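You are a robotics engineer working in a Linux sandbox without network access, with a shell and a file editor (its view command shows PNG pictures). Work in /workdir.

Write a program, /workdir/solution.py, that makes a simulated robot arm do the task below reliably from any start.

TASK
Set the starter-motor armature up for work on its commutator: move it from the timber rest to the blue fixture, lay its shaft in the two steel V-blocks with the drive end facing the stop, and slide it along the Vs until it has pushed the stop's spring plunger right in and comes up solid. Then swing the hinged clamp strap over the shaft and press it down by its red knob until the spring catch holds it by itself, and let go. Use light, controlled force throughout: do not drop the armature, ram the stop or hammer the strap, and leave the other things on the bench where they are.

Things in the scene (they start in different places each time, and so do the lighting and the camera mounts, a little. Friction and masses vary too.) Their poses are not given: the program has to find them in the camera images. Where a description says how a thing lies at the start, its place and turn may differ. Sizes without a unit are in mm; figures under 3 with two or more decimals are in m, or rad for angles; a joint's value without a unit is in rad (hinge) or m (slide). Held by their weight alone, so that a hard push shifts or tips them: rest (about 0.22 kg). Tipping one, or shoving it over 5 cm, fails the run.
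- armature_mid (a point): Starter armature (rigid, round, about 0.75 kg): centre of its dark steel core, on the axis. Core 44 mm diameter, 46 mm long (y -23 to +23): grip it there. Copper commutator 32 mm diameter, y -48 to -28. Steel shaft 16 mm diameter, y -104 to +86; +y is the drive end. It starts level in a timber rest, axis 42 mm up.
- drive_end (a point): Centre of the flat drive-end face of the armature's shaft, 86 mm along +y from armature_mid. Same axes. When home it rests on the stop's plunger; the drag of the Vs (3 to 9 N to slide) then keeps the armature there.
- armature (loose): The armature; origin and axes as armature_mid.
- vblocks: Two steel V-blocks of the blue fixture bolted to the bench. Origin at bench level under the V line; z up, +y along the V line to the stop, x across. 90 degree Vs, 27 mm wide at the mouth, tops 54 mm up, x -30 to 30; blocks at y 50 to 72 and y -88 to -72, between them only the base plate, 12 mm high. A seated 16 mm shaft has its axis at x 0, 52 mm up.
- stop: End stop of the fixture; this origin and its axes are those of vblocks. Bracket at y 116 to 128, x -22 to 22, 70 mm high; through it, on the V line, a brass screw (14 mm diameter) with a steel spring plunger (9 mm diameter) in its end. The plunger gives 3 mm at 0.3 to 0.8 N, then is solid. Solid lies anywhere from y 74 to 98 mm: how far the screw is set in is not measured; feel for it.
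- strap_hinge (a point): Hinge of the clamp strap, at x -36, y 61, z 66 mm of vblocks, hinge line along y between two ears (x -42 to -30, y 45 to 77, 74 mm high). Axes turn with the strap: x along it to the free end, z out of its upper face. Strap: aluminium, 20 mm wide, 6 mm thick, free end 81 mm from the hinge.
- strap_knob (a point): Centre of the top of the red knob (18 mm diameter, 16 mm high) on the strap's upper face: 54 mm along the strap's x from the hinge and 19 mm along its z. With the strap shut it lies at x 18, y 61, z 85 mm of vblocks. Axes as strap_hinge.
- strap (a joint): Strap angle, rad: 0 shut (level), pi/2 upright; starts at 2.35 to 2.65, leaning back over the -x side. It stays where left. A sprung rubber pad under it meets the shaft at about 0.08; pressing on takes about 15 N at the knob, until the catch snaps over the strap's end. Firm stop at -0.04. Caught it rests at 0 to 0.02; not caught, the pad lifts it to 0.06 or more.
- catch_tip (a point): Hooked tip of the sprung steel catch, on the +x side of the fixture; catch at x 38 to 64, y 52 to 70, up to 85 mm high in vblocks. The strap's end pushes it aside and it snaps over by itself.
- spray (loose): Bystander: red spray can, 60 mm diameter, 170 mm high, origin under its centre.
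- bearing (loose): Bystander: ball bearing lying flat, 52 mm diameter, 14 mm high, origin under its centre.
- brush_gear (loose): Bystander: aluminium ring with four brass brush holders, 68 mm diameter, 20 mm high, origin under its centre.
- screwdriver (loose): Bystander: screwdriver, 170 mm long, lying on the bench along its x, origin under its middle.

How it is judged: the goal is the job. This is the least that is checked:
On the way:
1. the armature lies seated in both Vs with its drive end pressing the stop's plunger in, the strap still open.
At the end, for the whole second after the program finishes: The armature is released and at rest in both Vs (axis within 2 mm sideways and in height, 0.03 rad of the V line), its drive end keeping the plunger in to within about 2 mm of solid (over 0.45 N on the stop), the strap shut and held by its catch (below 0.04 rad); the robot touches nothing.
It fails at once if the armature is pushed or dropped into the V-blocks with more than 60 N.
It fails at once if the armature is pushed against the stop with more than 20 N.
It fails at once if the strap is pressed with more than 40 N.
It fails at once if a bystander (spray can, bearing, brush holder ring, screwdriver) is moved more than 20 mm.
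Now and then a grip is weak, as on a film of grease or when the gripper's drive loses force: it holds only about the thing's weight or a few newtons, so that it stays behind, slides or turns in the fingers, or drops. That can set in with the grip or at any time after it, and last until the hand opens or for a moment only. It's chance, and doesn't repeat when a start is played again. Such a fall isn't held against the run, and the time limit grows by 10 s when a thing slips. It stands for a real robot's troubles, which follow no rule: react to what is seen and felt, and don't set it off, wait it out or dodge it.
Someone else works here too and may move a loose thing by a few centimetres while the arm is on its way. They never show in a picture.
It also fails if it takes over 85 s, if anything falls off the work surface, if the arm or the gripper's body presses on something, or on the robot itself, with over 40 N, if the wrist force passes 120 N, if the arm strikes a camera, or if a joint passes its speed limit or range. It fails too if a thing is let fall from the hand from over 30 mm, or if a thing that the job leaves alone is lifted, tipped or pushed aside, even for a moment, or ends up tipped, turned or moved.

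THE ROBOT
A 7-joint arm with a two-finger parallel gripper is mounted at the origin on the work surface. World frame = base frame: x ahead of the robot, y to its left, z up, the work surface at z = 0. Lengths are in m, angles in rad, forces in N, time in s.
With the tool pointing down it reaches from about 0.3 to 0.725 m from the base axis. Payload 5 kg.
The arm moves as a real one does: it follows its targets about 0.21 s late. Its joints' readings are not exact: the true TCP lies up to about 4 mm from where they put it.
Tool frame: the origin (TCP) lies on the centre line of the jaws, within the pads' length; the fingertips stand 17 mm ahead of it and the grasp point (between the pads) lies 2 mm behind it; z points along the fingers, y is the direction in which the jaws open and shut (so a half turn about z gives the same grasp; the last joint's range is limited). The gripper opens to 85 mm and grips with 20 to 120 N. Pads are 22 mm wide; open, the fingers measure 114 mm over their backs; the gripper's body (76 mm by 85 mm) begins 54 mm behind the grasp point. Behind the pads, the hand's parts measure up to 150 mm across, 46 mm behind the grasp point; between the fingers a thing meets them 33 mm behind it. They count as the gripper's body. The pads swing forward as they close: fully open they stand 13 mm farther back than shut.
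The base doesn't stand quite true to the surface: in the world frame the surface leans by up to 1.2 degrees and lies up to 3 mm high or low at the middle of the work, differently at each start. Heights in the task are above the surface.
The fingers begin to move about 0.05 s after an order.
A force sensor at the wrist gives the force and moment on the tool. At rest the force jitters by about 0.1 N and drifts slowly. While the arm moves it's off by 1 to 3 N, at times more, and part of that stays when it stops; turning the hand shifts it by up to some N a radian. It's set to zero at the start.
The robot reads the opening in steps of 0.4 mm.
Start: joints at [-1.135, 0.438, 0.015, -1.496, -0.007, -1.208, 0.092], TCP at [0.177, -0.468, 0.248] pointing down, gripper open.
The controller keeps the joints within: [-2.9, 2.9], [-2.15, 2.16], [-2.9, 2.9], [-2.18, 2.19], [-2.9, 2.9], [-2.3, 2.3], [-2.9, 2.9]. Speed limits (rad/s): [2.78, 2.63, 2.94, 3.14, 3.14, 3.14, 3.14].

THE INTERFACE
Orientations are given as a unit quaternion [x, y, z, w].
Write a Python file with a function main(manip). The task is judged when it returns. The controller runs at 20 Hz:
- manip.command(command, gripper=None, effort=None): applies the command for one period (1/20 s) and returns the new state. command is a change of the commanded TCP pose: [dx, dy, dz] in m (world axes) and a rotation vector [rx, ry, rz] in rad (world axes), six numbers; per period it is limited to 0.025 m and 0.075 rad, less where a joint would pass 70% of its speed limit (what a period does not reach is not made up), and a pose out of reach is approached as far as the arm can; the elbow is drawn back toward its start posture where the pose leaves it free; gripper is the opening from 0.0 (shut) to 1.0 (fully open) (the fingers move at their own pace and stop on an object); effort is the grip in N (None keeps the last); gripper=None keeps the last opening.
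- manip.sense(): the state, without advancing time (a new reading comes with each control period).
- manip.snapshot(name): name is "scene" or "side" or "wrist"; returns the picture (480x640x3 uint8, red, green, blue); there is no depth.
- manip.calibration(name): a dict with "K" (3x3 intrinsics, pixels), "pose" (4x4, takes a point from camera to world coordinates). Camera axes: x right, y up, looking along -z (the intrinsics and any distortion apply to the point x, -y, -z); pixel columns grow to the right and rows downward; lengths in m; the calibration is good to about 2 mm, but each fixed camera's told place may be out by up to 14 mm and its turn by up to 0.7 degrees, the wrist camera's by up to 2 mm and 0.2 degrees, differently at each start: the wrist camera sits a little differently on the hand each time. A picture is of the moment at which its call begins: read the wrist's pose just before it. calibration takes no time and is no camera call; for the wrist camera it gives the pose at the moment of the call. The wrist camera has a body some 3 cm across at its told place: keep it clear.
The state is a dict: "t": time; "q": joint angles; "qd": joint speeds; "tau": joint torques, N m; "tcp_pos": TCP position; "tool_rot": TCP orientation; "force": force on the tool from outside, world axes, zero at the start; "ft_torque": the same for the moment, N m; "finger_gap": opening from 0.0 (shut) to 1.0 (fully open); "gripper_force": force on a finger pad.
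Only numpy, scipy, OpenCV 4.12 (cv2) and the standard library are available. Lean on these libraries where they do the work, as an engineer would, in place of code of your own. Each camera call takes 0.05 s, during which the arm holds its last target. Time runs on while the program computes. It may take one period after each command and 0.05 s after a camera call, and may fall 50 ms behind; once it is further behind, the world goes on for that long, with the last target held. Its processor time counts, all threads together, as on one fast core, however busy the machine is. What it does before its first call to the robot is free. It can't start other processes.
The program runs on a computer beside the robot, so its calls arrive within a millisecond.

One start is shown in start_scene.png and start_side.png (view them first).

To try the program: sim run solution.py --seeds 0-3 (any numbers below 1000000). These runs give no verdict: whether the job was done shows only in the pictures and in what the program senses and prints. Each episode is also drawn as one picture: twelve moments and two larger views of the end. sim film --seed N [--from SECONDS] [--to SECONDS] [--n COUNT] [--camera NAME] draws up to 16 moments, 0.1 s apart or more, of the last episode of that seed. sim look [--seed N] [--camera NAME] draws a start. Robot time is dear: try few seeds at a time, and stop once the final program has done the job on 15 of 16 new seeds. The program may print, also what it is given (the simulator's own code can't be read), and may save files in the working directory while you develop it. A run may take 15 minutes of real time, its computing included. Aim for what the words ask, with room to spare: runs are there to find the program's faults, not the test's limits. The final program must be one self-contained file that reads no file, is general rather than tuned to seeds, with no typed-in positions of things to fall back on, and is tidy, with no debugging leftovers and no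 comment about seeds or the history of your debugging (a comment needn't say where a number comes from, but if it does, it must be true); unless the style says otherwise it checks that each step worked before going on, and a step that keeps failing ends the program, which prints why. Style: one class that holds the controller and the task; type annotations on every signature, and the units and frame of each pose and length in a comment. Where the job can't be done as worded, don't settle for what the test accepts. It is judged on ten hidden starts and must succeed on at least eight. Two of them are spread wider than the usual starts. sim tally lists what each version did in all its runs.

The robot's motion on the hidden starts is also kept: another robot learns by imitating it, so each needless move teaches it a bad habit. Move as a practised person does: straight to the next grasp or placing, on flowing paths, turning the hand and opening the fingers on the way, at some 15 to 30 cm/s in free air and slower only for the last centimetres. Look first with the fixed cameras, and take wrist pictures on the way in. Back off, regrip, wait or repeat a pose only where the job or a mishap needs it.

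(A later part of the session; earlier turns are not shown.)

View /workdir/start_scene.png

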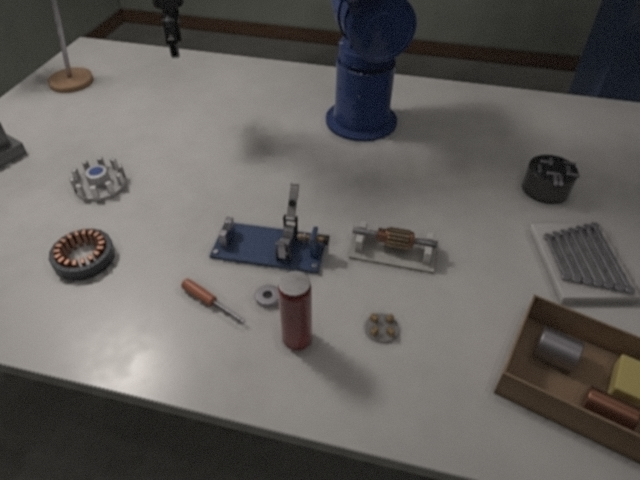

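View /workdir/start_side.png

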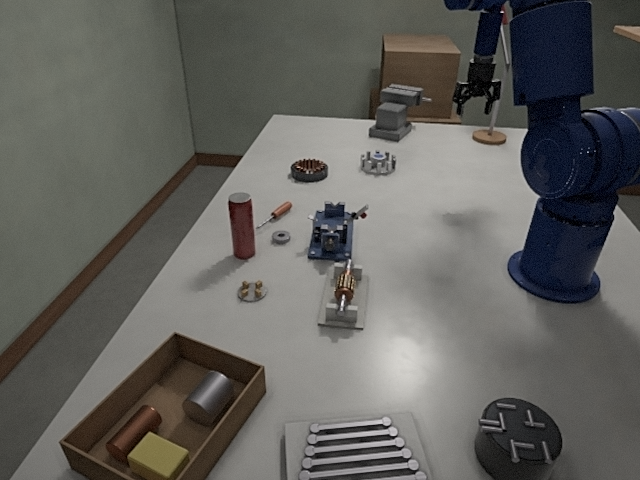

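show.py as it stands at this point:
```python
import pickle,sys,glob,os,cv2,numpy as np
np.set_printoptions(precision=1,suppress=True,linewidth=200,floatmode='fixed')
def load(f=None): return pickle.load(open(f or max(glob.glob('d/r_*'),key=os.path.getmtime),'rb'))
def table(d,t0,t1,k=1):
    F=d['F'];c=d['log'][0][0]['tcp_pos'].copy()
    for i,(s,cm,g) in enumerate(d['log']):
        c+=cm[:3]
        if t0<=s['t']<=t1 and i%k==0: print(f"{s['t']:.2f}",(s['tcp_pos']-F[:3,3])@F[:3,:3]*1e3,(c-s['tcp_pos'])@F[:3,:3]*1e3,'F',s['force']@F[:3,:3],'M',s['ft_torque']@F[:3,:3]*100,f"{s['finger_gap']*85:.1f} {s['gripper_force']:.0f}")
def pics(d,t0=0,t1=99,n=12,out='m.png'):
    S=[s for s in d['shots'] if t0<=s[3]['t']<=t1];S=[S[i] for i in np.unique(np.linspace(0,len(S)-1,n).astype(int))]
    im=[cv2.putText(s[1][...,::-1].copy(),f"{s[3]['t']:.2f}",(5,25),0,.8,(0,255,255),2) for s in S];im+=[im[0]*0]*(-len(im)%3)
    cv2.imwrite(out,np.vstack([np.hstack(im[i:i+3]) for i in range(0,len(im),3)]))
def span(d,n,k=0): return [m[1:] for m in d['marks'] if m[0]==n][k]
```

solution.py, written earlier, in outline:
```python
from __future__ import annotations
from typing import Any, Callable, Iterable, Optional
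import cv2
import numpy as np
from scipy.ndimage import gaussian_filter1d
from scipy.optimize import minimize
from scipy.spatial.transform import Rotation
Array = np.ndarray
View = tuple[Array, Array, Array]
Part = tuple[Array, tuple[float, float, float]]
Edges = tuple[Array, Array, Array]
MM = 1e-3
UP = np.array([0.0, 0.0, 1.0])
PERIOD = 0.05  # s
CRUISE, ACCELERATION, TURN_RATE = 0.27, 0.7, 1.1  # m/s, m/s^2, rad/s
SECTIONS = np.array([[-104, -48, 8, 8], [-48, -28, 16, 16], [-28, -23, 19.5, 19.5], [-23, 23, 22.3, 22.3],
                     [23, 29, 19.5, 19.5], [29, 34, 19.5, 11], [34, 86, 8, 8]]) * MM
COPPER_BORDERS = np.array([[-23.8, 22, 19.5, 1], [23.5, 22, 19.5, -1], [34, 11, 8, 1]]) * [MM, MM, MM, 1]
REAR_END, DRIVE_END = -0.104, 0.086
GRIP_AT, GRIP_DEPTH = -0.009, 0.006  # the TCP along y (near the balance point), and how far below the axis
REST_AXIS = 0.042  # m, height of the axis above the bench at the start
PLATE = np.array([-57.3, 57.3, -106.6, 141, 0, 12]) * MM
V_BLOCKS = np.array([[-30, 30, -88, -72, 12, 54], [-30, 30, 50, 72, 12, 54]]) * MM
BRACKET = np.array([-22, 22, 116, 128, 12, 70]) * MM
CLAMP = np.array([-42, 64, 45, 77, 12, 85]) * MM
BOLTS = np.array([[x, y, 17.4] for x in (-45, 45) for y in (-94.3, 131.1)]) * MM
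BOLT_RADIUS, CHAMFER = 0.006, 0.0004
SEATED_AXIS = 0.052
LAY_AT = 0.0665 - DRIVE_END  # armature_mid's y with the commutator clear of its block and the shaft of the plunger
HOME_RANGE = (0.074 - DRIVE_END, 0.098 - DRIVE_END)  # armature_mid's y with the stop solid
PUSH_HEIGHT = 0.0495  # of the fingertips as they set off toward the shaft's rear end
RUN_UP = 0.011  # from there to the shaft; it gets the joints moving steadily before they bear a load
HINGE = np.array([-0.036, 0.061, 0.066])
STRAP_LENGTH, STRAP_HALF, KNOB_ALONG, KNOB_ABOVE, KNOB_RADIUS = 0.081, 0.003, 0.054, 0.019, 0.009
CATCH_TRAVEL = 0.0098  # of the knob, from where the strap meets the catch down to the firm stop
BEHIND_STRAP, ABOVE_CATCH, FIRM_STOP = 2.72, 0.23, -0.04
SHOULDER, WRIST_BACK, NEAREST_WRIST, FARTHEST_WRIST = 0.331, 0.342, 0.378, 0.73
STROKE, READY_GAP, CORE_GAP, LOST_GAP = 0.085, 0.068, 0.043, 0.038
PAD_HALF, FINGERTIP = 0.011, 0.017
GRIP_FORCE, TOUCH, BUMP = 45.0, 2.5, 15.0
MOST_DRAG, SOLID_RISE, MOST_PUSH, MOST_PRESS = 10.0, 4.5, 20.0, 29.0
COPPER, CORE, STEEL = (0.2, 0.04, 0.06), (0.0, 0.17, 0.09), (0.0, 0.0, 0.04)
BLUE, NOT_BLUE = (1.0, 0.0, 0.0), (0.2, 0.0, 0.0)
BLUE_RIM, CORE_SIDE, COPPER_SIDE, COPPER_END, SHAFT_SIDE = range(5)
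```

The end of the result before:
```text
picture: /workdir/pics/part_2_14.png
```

```bash
cd /workdir && cat > q.py <<'E'
from show import *
import solution as S
d=load(sys.argv[1]);F=d['F'];print('\n'.join(x for x in d['tr'] if float(x.split()[0])<4.5))
out=[]
for n,im,c,st,held,arm,fx in d['shots']:
    if n!='wrist':continue
    v=(S.white_balanced(im),np.array(c['K']),np.array(c['pose']))
    if not S.in_view(v,S.carry_to(F,[[0,y,.02] for y in(-.07,0,.1)]),50).any():continue
    r=[]
    for st0 in (F,S.moved(F,np.r_[0,0,.01,0,0,0])):
        p,cv_,ag=S.fit(v,S.fixture_edges,st0,st0,S.covariance(F,[.01,.01,.02,.005,.005,.03]),[.005,.003,.002,.001,.001],lambda p:np.zeros(len(p),bool))
        r.append(f"{S.offset(p,F)*1e3} sz{np.sqrt(cv_[2,2])*1e3:.1f} {ag.sum()} {ag.mean():.2f}")
    print(f"{st['t']:.2f} h{v[2][2,3]*1e3:.0f}",*r)
E
python3 q.py d/r_5136596039.pkl
```

```text
3.13 arm [ 483.2  135.0   40.0    0.0    0.0 -384.8] rel [-115.2  334.0   40.0    0.0    0.0  -74.8]
3.43 arm [ 482.7  134.8   36.8    0.0    0.0 -383.8] rel [-115.7  333.6   36.8    0.0    0.0  -73.8]
3.73 arm [ 482.6  133.5   33.4    0.0    0.0 -388.7] rel [-115.3  332.3   33.4    0.0    0.0  -78.7]
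6.43 h291 [-1.7 -2.1 -3.4 -0.0 -0.2  2.9] sz1.4 57 0.66 [-1.7 -2.1 -3.3 -0.1 -0.1  2.9] sz1.4 57 0.66
7.28 h293 [-2.3 -2.5 -1.2  1.0  0.4  1.7] sz1.2 75 0.67 [-2.3 -2.6 -1.1  0.9  0.4  1.7] sz1.2 76 0.68
8.83 h385 [-5.1 -2.7  8.6 -0.5  0.2  1.7] sz1.7 72 0.62 [-5.1 -2.7  8.8 -0.5  0.2  1.8] sz1.7 72 0.62
9.13 h382 [-3.6 -2.5  6.6 -0.3  0.2 -5.9] sz1.8 78 0.67 [-3.7 -2.6  6.8 -0.4  0.2 -6.0] sz1.7 77 0.66
9.43 h357 [-1.8 -2.1  2.9 -0.0  0.2 -7.9] sz2.1 77 0.71 [-1.9 -2.1  3.3 -0.3  0.3 -9.2] sz2.1 76 0.70
9.73 h327 [-0.7 -1.7 -2.8  0.3 -0.1 -6.3] sz2.1 52 0.60 [-0.7 -1.7 -2.3  0.3 -0.1 -7.1] sz2.1 55 0.64
15.60 h243 [ -5.8   2.0 -14.8  -0.3   0.0   6.4] sz3.4 24 0.35 [-4.1  1.9  9.6 -0.0 -0.2 12.9] sz13.7 11 0.19
15.90 h247 [-4.5  1.9 -7.0  0.0 -0.0  0.7] sz1.7 27 0.21 [ 1.8  2.2  9.4  0.0  0.1 -5.7] sz2.4 16 0.12
16.20 h244 [-1.9 -2.8 -2.0 -0.4 -0.2 -0.8] sz1.3 64 0.40 [-1.9 -2.8 -1.9 -0.3 -0.2 -0.9] sz1.3 64 0.40
16.50 h221 [-1.3 -2.6 -3.3  0.2 -0.2  0.8] sz0.8 85 0.64 [-1.3 -2.6 -3.3  0.2 -0.2  0.8] sz0.8 85 0.64
19.90 h177 [-0.8 -2.7 -1.4 -0.0 -0.3  0.7] sz0.6 82 0.75 [-0.8 -2.7 -1.4  0.0 -0.3  0.7] sz0.6 82 0.75
20.20 h179 [-1.2 -2.5 -1.2  0.5 -0.3  1.4] sz0.7 81 0.73 [-1.2 -2.5 -1.2  0.5 -0.3  1.4] sz0.7 80 0.72
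20.50 h210 [-0.7 -3.4 -0.4  0.5 -0.3  1.6] sz0.8 92 0.78 [-0.7 -3.4 -0.4  0.5 -0.3  1.6] sz0.8 92 0.78
20.80 h221 [ 0.6 -2.0 -0.9  0.4  0.6  1.2] sz0.9 54 0.53 [ 0.6 -2.0 -0.8  0.4  0.6  1.3] sz0.9 54 0.53
21.10 h214 [ 0.6 -1.0 -2.4 -0.1 -0.4  8.4] sz1.3 30 0.38 [ 0.6 -1.0 -2.3 -0.0 -0.4  8.3] sz1.3 30 0.38
27.10 h183 [ 0.8 -1.3 -1.1  0.0 -0.1 -0.4] sz0.9 42 0.51 [ 0.8 -1.4 -1.1  0.1 -0.1 -0.4] sz0.9 42 0.51
27.40 h190 [ 1.0 -1.5 -0.3  0.1  0.1 -2.4] sz0.9 43 0.53 [ 1.0 -1.5 -0.3  0.2  0.1 -2.4] sz0.9 43 0.53
27.70 h223 [-1.0  0.7  0.5  0.1 -0.2 10.1] sz1.1 53 0.57 [-1.1  0.7  0.5  0.2 -0.2 10.4] sz1.1 53 0.57
28.00 h234 [-3.4  2.5 -0.1 -0.2 -0.1 21.8] sz1.2 65 0.58 [-3.5  2.5 -0.0 -0.2 -0.1 21.8] sz1.2 63 0.56
28.30 h241 [-3.6  3.5  0.2 -0.0 -0.2 23.5] sz1.2 63 0.53 [-3.6  3.5  0.3  0.1 -0.2 23.0] sz1.2 63 0.53
28.60 h248 [-3.8  4.5  5.0 -0.1 -0.3 27.8] sz4.6 31 0.51 [-3.7  4.3  6.4  0.1 -0.4 24.2] sz5.1 26 0.43
35.75 h264 [-4.2  1.8 -1.0  0.3 -0.8  0.6] sz0.6 98 0.51 [-4.2  1.8 -1.0  0.3 -0.8  0.7] sz0.6 98 0.51
```

```bash
cd /workdir && cat > q2.py <<'E'
from show import *
import solution as S
from scipy.spatial.transform import Rotation as R
for f in sorted(glob.glob('d/r_*'),key=os.path.getmtime)[-8:]:
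    d=load(f);F=d['F'];L=[s for s,_,_ in d['log']];T=np.array([s['t'] for s in L]);res={}
    P=lambda s:S.make_pose(s['tcp_pos'],R.from_quat(s['tool_rot']))
    for n,im,c,st,held,arm,fx in d['shots']:
        if n!='wrist':continue
        prev=L[np.searchsorted(T,st['t']-.01)-1];vel=S.offset(P(st),P(prev))/(st['t']-prev['t']);wb=S.white_balanced(im)
        r={}
        for lat in (0,.01,.02,.03):
            cam=S.moved(P(st),-lat*vel)@np.linalg.inv(P(st))@np.array(c['pose'])
            v=(wb,np.array(c['K']),cam)
            if not S.in_view(v,S.carry_to(F,[[0,y,.02] for y in(-.07,0,.1)]),50).any():break
            p,cv_,ag=S.fit(v,S.fixture_edges,F,F,S.covariance(F,[.01,.01,.02,.005,.005,.03]),[.008,.005,.003,.002,.001,.001],lambda p:np.zeros(len(p),bool))
            if ag.sum()<45 or ag.mean()<.45:break
            r[lat]=S.offset(p,F)*1e3
        else:
            for k in r:res.setdefault(k,[]).append(r[k])
            if f.endswith('6039.pkl'):print(f"{st['t']:.2f}",vel*1e3,r[0],r[.02])
    print(f,len(res[0]),*[f"\n   {k} {np.std(v,0)[[0,1,2,5]]}" for k,v in res.items()])
E
python3 q2.py
```

```text
d/r_4932485264.pkl 13 
   0 [1.4 0.8 1.1 0.6] 
   0.01 [1.7 1.6 1.3 5.0] 
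   0.02 [2.1 3.2 1.9 9.7] 
   0.03 [ 2.7  5.0  2.6 14.4]
d/r_4951179671.pkl 10 
   0 [0.4 0.6 2.0 1.7] 
   0.01 [0.6 1.3 2.1 3.3] 
   0.02 [1.5 2.6 2.3 8.0] 
   0.03 [ 2.4  3.9  2.7 12.7]
d/r_4952179988.pkl 10 
   0 [1.4 1.4 1.0 3.6] 
   0.01 [1.4 0.7 0.9 5.0] 
   0.02 [1.7 2.0 1.5 9.0] 
   0.03 [ 2.1  3.4  2.2 13.5]
d/r_4954156409.pkl 11 
   0 [1.5 0.8 0.8 1.3] 
   0.01 [1.7 1.0 0.9 4.0] 
   0.02 [2.5 2.5 1.4 8.9] 
   0.03 [ 3.5  3.9  2.0 13.9]
d/r_4969498342.pkl 10 
   0 [0.7 0.8 1.3 1.0] 
   0.01 [1.1 1.3 1.1 5.2] 
   0.02 [ 1.6  2.3  1.8 10.7] 
   0.03 [ 2.2  3.4  2.3 16.0]
d/r_4982021014.pkl 11 
   0 [0.6 0.8 1.7 1.1] 
   0.01 [1.0 1.4 2.0 5.3] 
   0.02 [ 1.6  2.4  2.5 10.0] 
   0.03 [ 2.3  3.4  2.8 14.8]
d/r_5062865541.pkl 10 
   0 [1.1 0.9 1.2 1.1] 
   0.01 [1.4 1.5 1.4 3.9] 
   0.02 [2.2 2.4 1.9 8.1] 
   0.03 [ 3.2  3.3  2.4 12.3]
6.43 [  10.6 -284.4   21.3   -7.3  -40.0   60.4] [-1.7 -2.1 -3.4 -0.0 -0.2  2.8] [-2.2  3.6 -3.8 -0.0 -0.1  1.8]
7.28 [ -1.4   0.4   1.8  -0.3  -1.2 -20.1] [-2.3 -2.5 -1.2  1.0  0.4  1.7] [-2.2 -2.6 -1.2  0.9  0.4  2.1]
8.83 [  3.2  -0.6   2.7  -1.4  -6.7 -29.9] [-5.1 -2.7  8.6 -0.4  0.2  1.8] [-5.1 -2.6  8.6 -0.4  0.2  2.4]
9.13 [ 127.5  -21.2  -57.3   14.8  -18.2 -713.5] [-3.6 -2.5  6.6 -0.3  0.2 -5.9] [-4.8 -2.4  7.7 -0.5 -0.1  7.6]
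9.43 [  194.4   -31.9   -89.1     6.8   -13.7 -1083.3] [-1.8 -2.1  2.9 -0.1  0.2 -8.0] [-3.9 -2.8  5.0 -0.4 -0.1 11.9]
9.73 [ 235.2  -47.4 -114.1  -36.0  -33.5 -839.5] [-0.7 -1.7 -2.7  0.3 -0.1 -6.4] [-4.3 -2.6  0.2  0.3 -0.3  7.8]
16.50 [ -37.9  -22.7 -113.8    9.5   23.8   25.2] [-1.3 -2.6 -3.3  0.2 -0.3  0.8] [-0.5 -2.2 -1.0  0.1 -0.3  0.3]
19.90 [-2.3  0.1 -2.5  1.6  4.5 -2.6] [-0.8 -2.7 -1.4 -0.0 -0.3  0.7] [-0.7 -2.7 -1.3 -0.0 -0.3  0.7]
20.20 [-27.7  18.8  24.8  62.3  94.9  17.2] [-1.2 -2.5 -1.2  0.5 -0.3  1.4] [-0.5 -3.0 -1.6  0.5 -0.1  1.3]
20.50 [ -7.7 -65.8  98.4 -11.5 -53.9   3.1] [-0.7 -3.4 -0.4  0.5 -0.3  1.6] [-0.6 -2.1 -2.4  0.5 -0.2  1.6]
20.80 [ -59.2 -241.5   23.8   13.2  -50.6  -47.4] [ 0.6 -2.0 -0.9  0.4  0.6  1.2] [ 1.6  2.9 -1.3  0.3  0.6  2.2]
27.70 [-28.0  81.4  83.8  17.2 -53.9 617.4] [-1.0  0.7  0.5  0.1 -0.2 10.0] [ 0.5 -1.2 -1.3  0.2 -0.1  0.8]
28.00 [ -91.8  135.5   25.7   -2.7   -0.3 1065.0] [-3.4  2.5 -0.2 -0.2 -0.1 21.8] [-0.2 -1.3 -0.6 -0.0  0.2  3.7]
28.30 [ -89.6  139.7   19.6   -4.1   -4.8 1140.1] [-3.6  3.5  0.2  0.0 -0.2 23.3] [-1.1 -1.2 -0.5  0.1  0.3  3.5]
35.75 [-2.1  0.9 40.1  2.8  6.1  0.3] [-4.2  1.9 -1.0  0.2 -0.8  0.6] [-4.2  1.8 -1.8  0.3 -0.8  0.6]
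d/r_5136596039.pkl 15 
   0 [1.5 2.1 3.3 8.7] 
   0.01 [1.6 1.7 3.4 3.9] 
   0.02 [2.0 2.1 3.6 3.2] 
   0.03 [2.6 3.0 3.9 7.4]
```

```bash
cd /workdir && ls -tr d | head -60; python3 -c "
from show import *
d=load('d/r_5062865541.pkl');table(d,3.4,5.3);table(d,7.2,8.6)"; grep -n "pickle\|dump" lib.py ctl.py t*.py | head
```

```text
q0.pkl
p_1799223650881443309.pkl
p_1799223651012722233.pkl
p_1799223651079674941.pkl
p_1799223651155903476.pkl
p_1799223654104672995.pkl
p_1799223654177507127.pkl
p_1799223654242298013.pkl
p_1799223654292273709.pkl
p_1799223656940376963.pkl
p_1799223657287123161.pkl
p_1799223657384679561.pkl
p_1799223657519788198.pkl
p_1799223660191418938.pkl
p_1799223660328156176.pkl
p_1799223660599753611.pkl
p_1799223660747187526.pkl
r_3855878601955.pkl
k1.pkl
r_4172652137.pkl
k0.pkl
r_4613151883.pkl
r_4710512317.pkl
r_4711068650.pkl
r_4715712273.pkl
r_4717051898.pkl
r_4740857734.pkl
r_4932485264.pkl
r_4951179671.pkl
r_4952179988.pkl
r_4954156409.pkl
r_4969498342.pkl
r_4982021014.pkl
r_5062865541.pkl
r_5136596039.pkl
3.42 [-110.8 -243.2   40.9] [-0.9  0.4 -4.6] F [ 0.1  0.3 -0.1] M [ 0.0  0.4 -0.2] 67.9 0
3.47 [-111.0 -243.3   39.6] [-0.7  0.5 -3.3] F [ 0.3 -0.1 -0.1] M [ 0.8  1.9 -0.0] 67.9 0
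3.52 [-111.1 -243.4   38.8] [-0.6  0.6 -2.0] F [ 0.3  0.0 -0.3] M [-0.6 -0.1  0.5] 67.9 0
3.57 [-111.2 -243.5   38.4] [-0.6  0.7 -1.1] F [ 0.2  0.1 -0.2] M [0.1 0.1 0.6] 62.0 0
3.62 [-111.3 -243.7   38.2] [-0.4  0.9 -0.5] F [-0.0  0.3  0.0] M [-0.2 -0.2 -1.0] 55.0 0
3.67 [-111.5 -243.9   38.3] [-0.3  1.1 -0.0] F [-0.1  0.3 -0.1] M [-2.1 -0.1 -1.1] 48.0 0
3.72 [-111.7 -244.0   38.3] [-0.1  1.2  0.4] F [-2.7  2.3  1.0] M [40.8 46.0 -2.5] 45.6 1
3.77 [-111.9 -243.9   38.4] [0.1 1.1 0.9] F [-6.6  1.2  2.7] M [ 17.9 119.7   2.5] 44.1 3
3.82 [-112.0 -244.0   38.4] [0.3 1.1 1.3] F [-5.9  4.8 10.3] M [ 80.7 109.1   6.8] 42.9 28
3.87 [-112.0 -243.9   38.5] [0.3 1.1 1.3] F [-4.1  3.4 11.5] M [56.3 77.2  5.8] 42.9 44
3.97 [-112.1 -243.9   38.5] [0.3 1.1 2.9] F [-0.3 -0.0  6.4] M [-3.3  6.7  0.8] 42.9 45
4.02 [-112.1 -243.7   38.5] [0.4 0.9 5.7] F [ 0.5 -0.1  0.5] M [-2.7 -4.4  0.3] 44.9 0
4.07 [-112.1 -243.4   38.5] [0.4 0.6 9.2] F [0.2 0.1 0.0] M [-0.7  0.3  0.5] 44.9 0
4.12 [-112.7 -243.0   38.5] [ 1.0  0.1 13.8] F [ 5.1 -3.3 -0.8] M [ -61.7 -103.0   -2.3] 44.9 3
4.17 [-113.8 -242.5   39.2] [ 2.1 -0.4 18.9] F [ 4.7 -2.2 -1.3] M [-39.9 -90.0  -0.4] 44.9 3
4.27 [-115.2 -241.9   45.1] [ 3.4 -0.2 29.3] F [ 0.6  0.2 -1.4] M [ -5.1 -23.2   0.7] 44.9 1
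4.32 [-115.1 -241.7   50.1] [ 3.4  0.2 34.8] F [ 2.3 -0.6 -2.7] M [ -8.1 -30.6   1.4] 44.9 1
4.37 [-115.0 -241.4   57.2] [ 3.6  0.6 37.9] F [ 1.4  1.1 -2.0] M [ -4.8 -21.2   2.2] 44.9 1
4.42 [-114.8 -241.4   65.8] [ 4.1  2.0 36.7] F [ 0.3  1.3 -1.9] M [2.4 1.0 1.7] 44.9 0
4.47 [-114.7 -242.1   75.4] [ 5.0  4.9 32.4] F [ 0.6  0.5 -0.4] M [-0.3  3.7 -0.7] 44.9 0
4.57 [-112.9 -242.5   93.1] [ 7.2 12.5 21.0] F [ 0.6 -0.3  1.0] M [-3.1 -1.1  0.1] 44.9 0
4.62 [-111.7 -241.4   99.7] [ 9.4 17.5 16.0] F [-0.5 -0.4  0.7] M [-2.1  1.2 -0.7] 44.9 0
4.67 [-110.7 -239.5  104.9] [13.0 24.0 11.6] F [-0.2 -0.7 -0.2] M [-5.2  1.5 -1.1] 44.9 0
4.72 [-108.9 -236.5  108.8] [16.9 31.4  7.9] F [-0.4 -0.9  0.6] M [-6.9  4.9  0.7] 44.9 0
4.77 [-105.8 -231.5  111.6] [20.4 38.0  5.2] F [-0.7 -0.5  0.7] M [-8.4  4.1 -1.1] 44.9 0
4.87 [ -96.6 -214.7  114.3] [22.4 41.4  2.4] F [-0.8  0.7 -0.6] M [-3.0  1.0  0.5] 44.9 0
4.92 [ -91.5 -204.7  115.2] [25.7 46.7  1.6] F [-0.9 -0.1 -0.3] M [-4.5  1.4  0.5] 44.9 0
4.97 [ -85.6 -194.2  116.5] [26.4 47.9  0.3] F [-1.2 -0.3 -1.4] M [-5.4  3.0  0.5] 39.0 0
5.02 [ -78.8 -182.9  118.4] [26.1 48.5 -1.5] F [-1.3 -0.6 -1.3] M [-5.6  1.4  0.0] 31.6 0
5.07 [ -71.2 -170.9  120.4] [ 7.7 16.2 -2.8] F [ 1.0 -1.1 -1.4] M [ 0.7  0.5 -0.6] 24.2 0
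5.12 [ -64.6 -159.8  121.6] [ -9.8 -15.1  -3.4] F [3.0 1.6 1.1] M [12.9 -6.8 -0.0] 16.8 0
5.17 [ -61.5 -153.8  121.6] [-17.2 -29.1  -3.2] F [2.6 2.7 0.4] M [ 18.6 -12.6   1.8] 9.4 0
5.22 [ -61.7 -154.7  121.4] [-17.1 -28.2  -3.0] F [1.4 2.0 0.8] M [16.1 -8.9  0.5] 2.0 0
5.27 [ -64.1 -160.0  120.9] [-14.7 -22.9  -2.5] F [ 0.4  0.5 -0.2] M [ 2.3 -3.7 -0.9] 7.8 0
7.24 [-113.0 -242.7   40.4] [ 0.6  0.7 -5.6] F [-0.0  0.2 -0.2] M [ 0.8  0.4 -0.8] 67.9 0
7.29 [-113.0 -242.9   38.8] [ 0.5  0.9 -3.9] F [ 0.0 -0.1 -0.0] M [1.0 2.0 2.1] 67.9 0
7.34 [-112.9 -243.0   37.7] [ 0.4  1.0 -2.9] F [-0.2  0.4  0.2] M [-2.3 -0.4 -1.0] 67.9 0
7.39 [-112.7 -243.1   37.1] [ 0.3  1.1 -1.8] F [ 0.1  0.1 -0.2] M [-0.9 -0.1  0.6] 67.9 0
7.44 [-112.6 -243.2   36.8] [ 0.2  1.2 -1.0] F [-0.0  0.1 -0.3] M [-0.3  1.2 -0.2] 62.0 0
7.49 [-112.6 -243.3   36.7] [ 0.2  1.3 -0.4] F [ 0.1  0.1 -0.0] M [-1.2  1.6  1.4] 55.0 0
7.54 [-112.6 -243.3   36.7] [0.2 1.3 0.1] F [-0.0  0.2 -0.1] M [-1.2  1.6  0.4] 48.0 0
7.59 [-112.7 -243.3   36.7] [0.3 1.3 0.7] F [-3.4  1.4  0.9] M [21.3 57.1  1.9] 45.6 2
7.64 [-113.0 -243.4   36.6] [0.6 1.3 1.2] F [-5.9  2.9  3.2] M [ 44.8 102.8   2.3] 44.1 3
7.69 [-113.1 -243.4   36.6] [0.7 1.4 1.7] F [-7.2  6.9 16.0] M [117.2 129.9  14.0] 43.3 28
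7.74 [-113.1 -243.4   36.7] [0.7 1.4 1.7] F [-7.6  7.7 20.1] M [128.9 134.7  19.9] 42.9 43
7.84 [-113.1 -243.4   36.7] [0.7 1.3 3.4] F [-7.4  7.4 20.3] M [123.3 132.8  23.6] 42.9 43
7.89 [-113.1 -243.4   36.7] [0.7 1.3 6.1] F [-7.0  7.2 20.2] M [120.7 125.7  23.9] 42.9 43
7.94 [-113.1 -243.4   36.7] [0.7 1.3 9.6] F [-6.6  7.1 20.1] M [119.9 118.8  26.0] 42.9 43
7.99 [-113.2 -243.3   36.7] [ 0.8  1.3 14.1] F [ 2.0  3.0 11.5] M [ 45.7 -32.8  23.1] 42.9 44
8.04 [-113.7 -243.2   37.2] [ 1.2  1.1 19.4] F [ 2.0 -0.4 -7.1] M [-11.9 -25.9   2.5] 42.5 46
8.14 [-117.1 -242.0   41.9] [ 4.7 -0.1 31.3] F [ 0.5  0.2 -7.1] M [-5.3  3.5  0.2] 42.5 46
8.19 [-118.0 -241.5   46.4] [ 5.7 -0.6 37.7] F [ 0.6  0.9 -8.2] M [2.6 1.5 0.2] 42.5 46
8.24 [-118.2 -241.5   53.4] [ 6.1 -0.2 41.1] F [-0.4  1.1 -7.9] M [ 3.8  6.4 -0.0] 42.5 46
8.29 [-117.1 -242.0   62.6] [ 5.6  1.4 39.9] F [-0.4 -0.5 -6.2] M [-4.0  0.3 -0.6] 42.5 46
8.34 [-115.6 -242.5   72.7] [ 5.2  3.8 35.3] F [ 0.9 -0.0 -6.2] M [-4.1 -2.2 -0.6] 42.5 46
8.44 [-112.9 -242.5   91.2] [ 6.3 10.6 23.3] F [ 0.0 -0.5 -5.0] M [-4.3 -3.6 -0.1] 42.5 46
8.49 [-112.1 -241.8   98.3] [ 8.7 15.7 18.0] F [ 0.3 -0.6 -5.4] M [-10.4  -0.8   0.3] 42.5 46
8.54 [-111.2 -240.0  104.0] [12.3 21.9 13.2] F [-0.9 -1.3 -5.9] M [-9.2  7.2  0.8] 42.5 46
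8.59 [-109.5 -237.0  108.4] [16.3 29.0  9.0] F [-0.7 -1.4 -6.1] M [-9.9  7.0  0.5] 42.5 46
t1.py:2:import pickle,time,glob
t1.py:5:l,s=pickle.load(open('d/q0.pkl','rb'))
t3.py:5:    o=pickle.load(open(f,'rb'));vs=[(white_balanced(o[n][0]),o[n][1]['K'],o[n][1]['pose']) for n in ('scene','side')]
```

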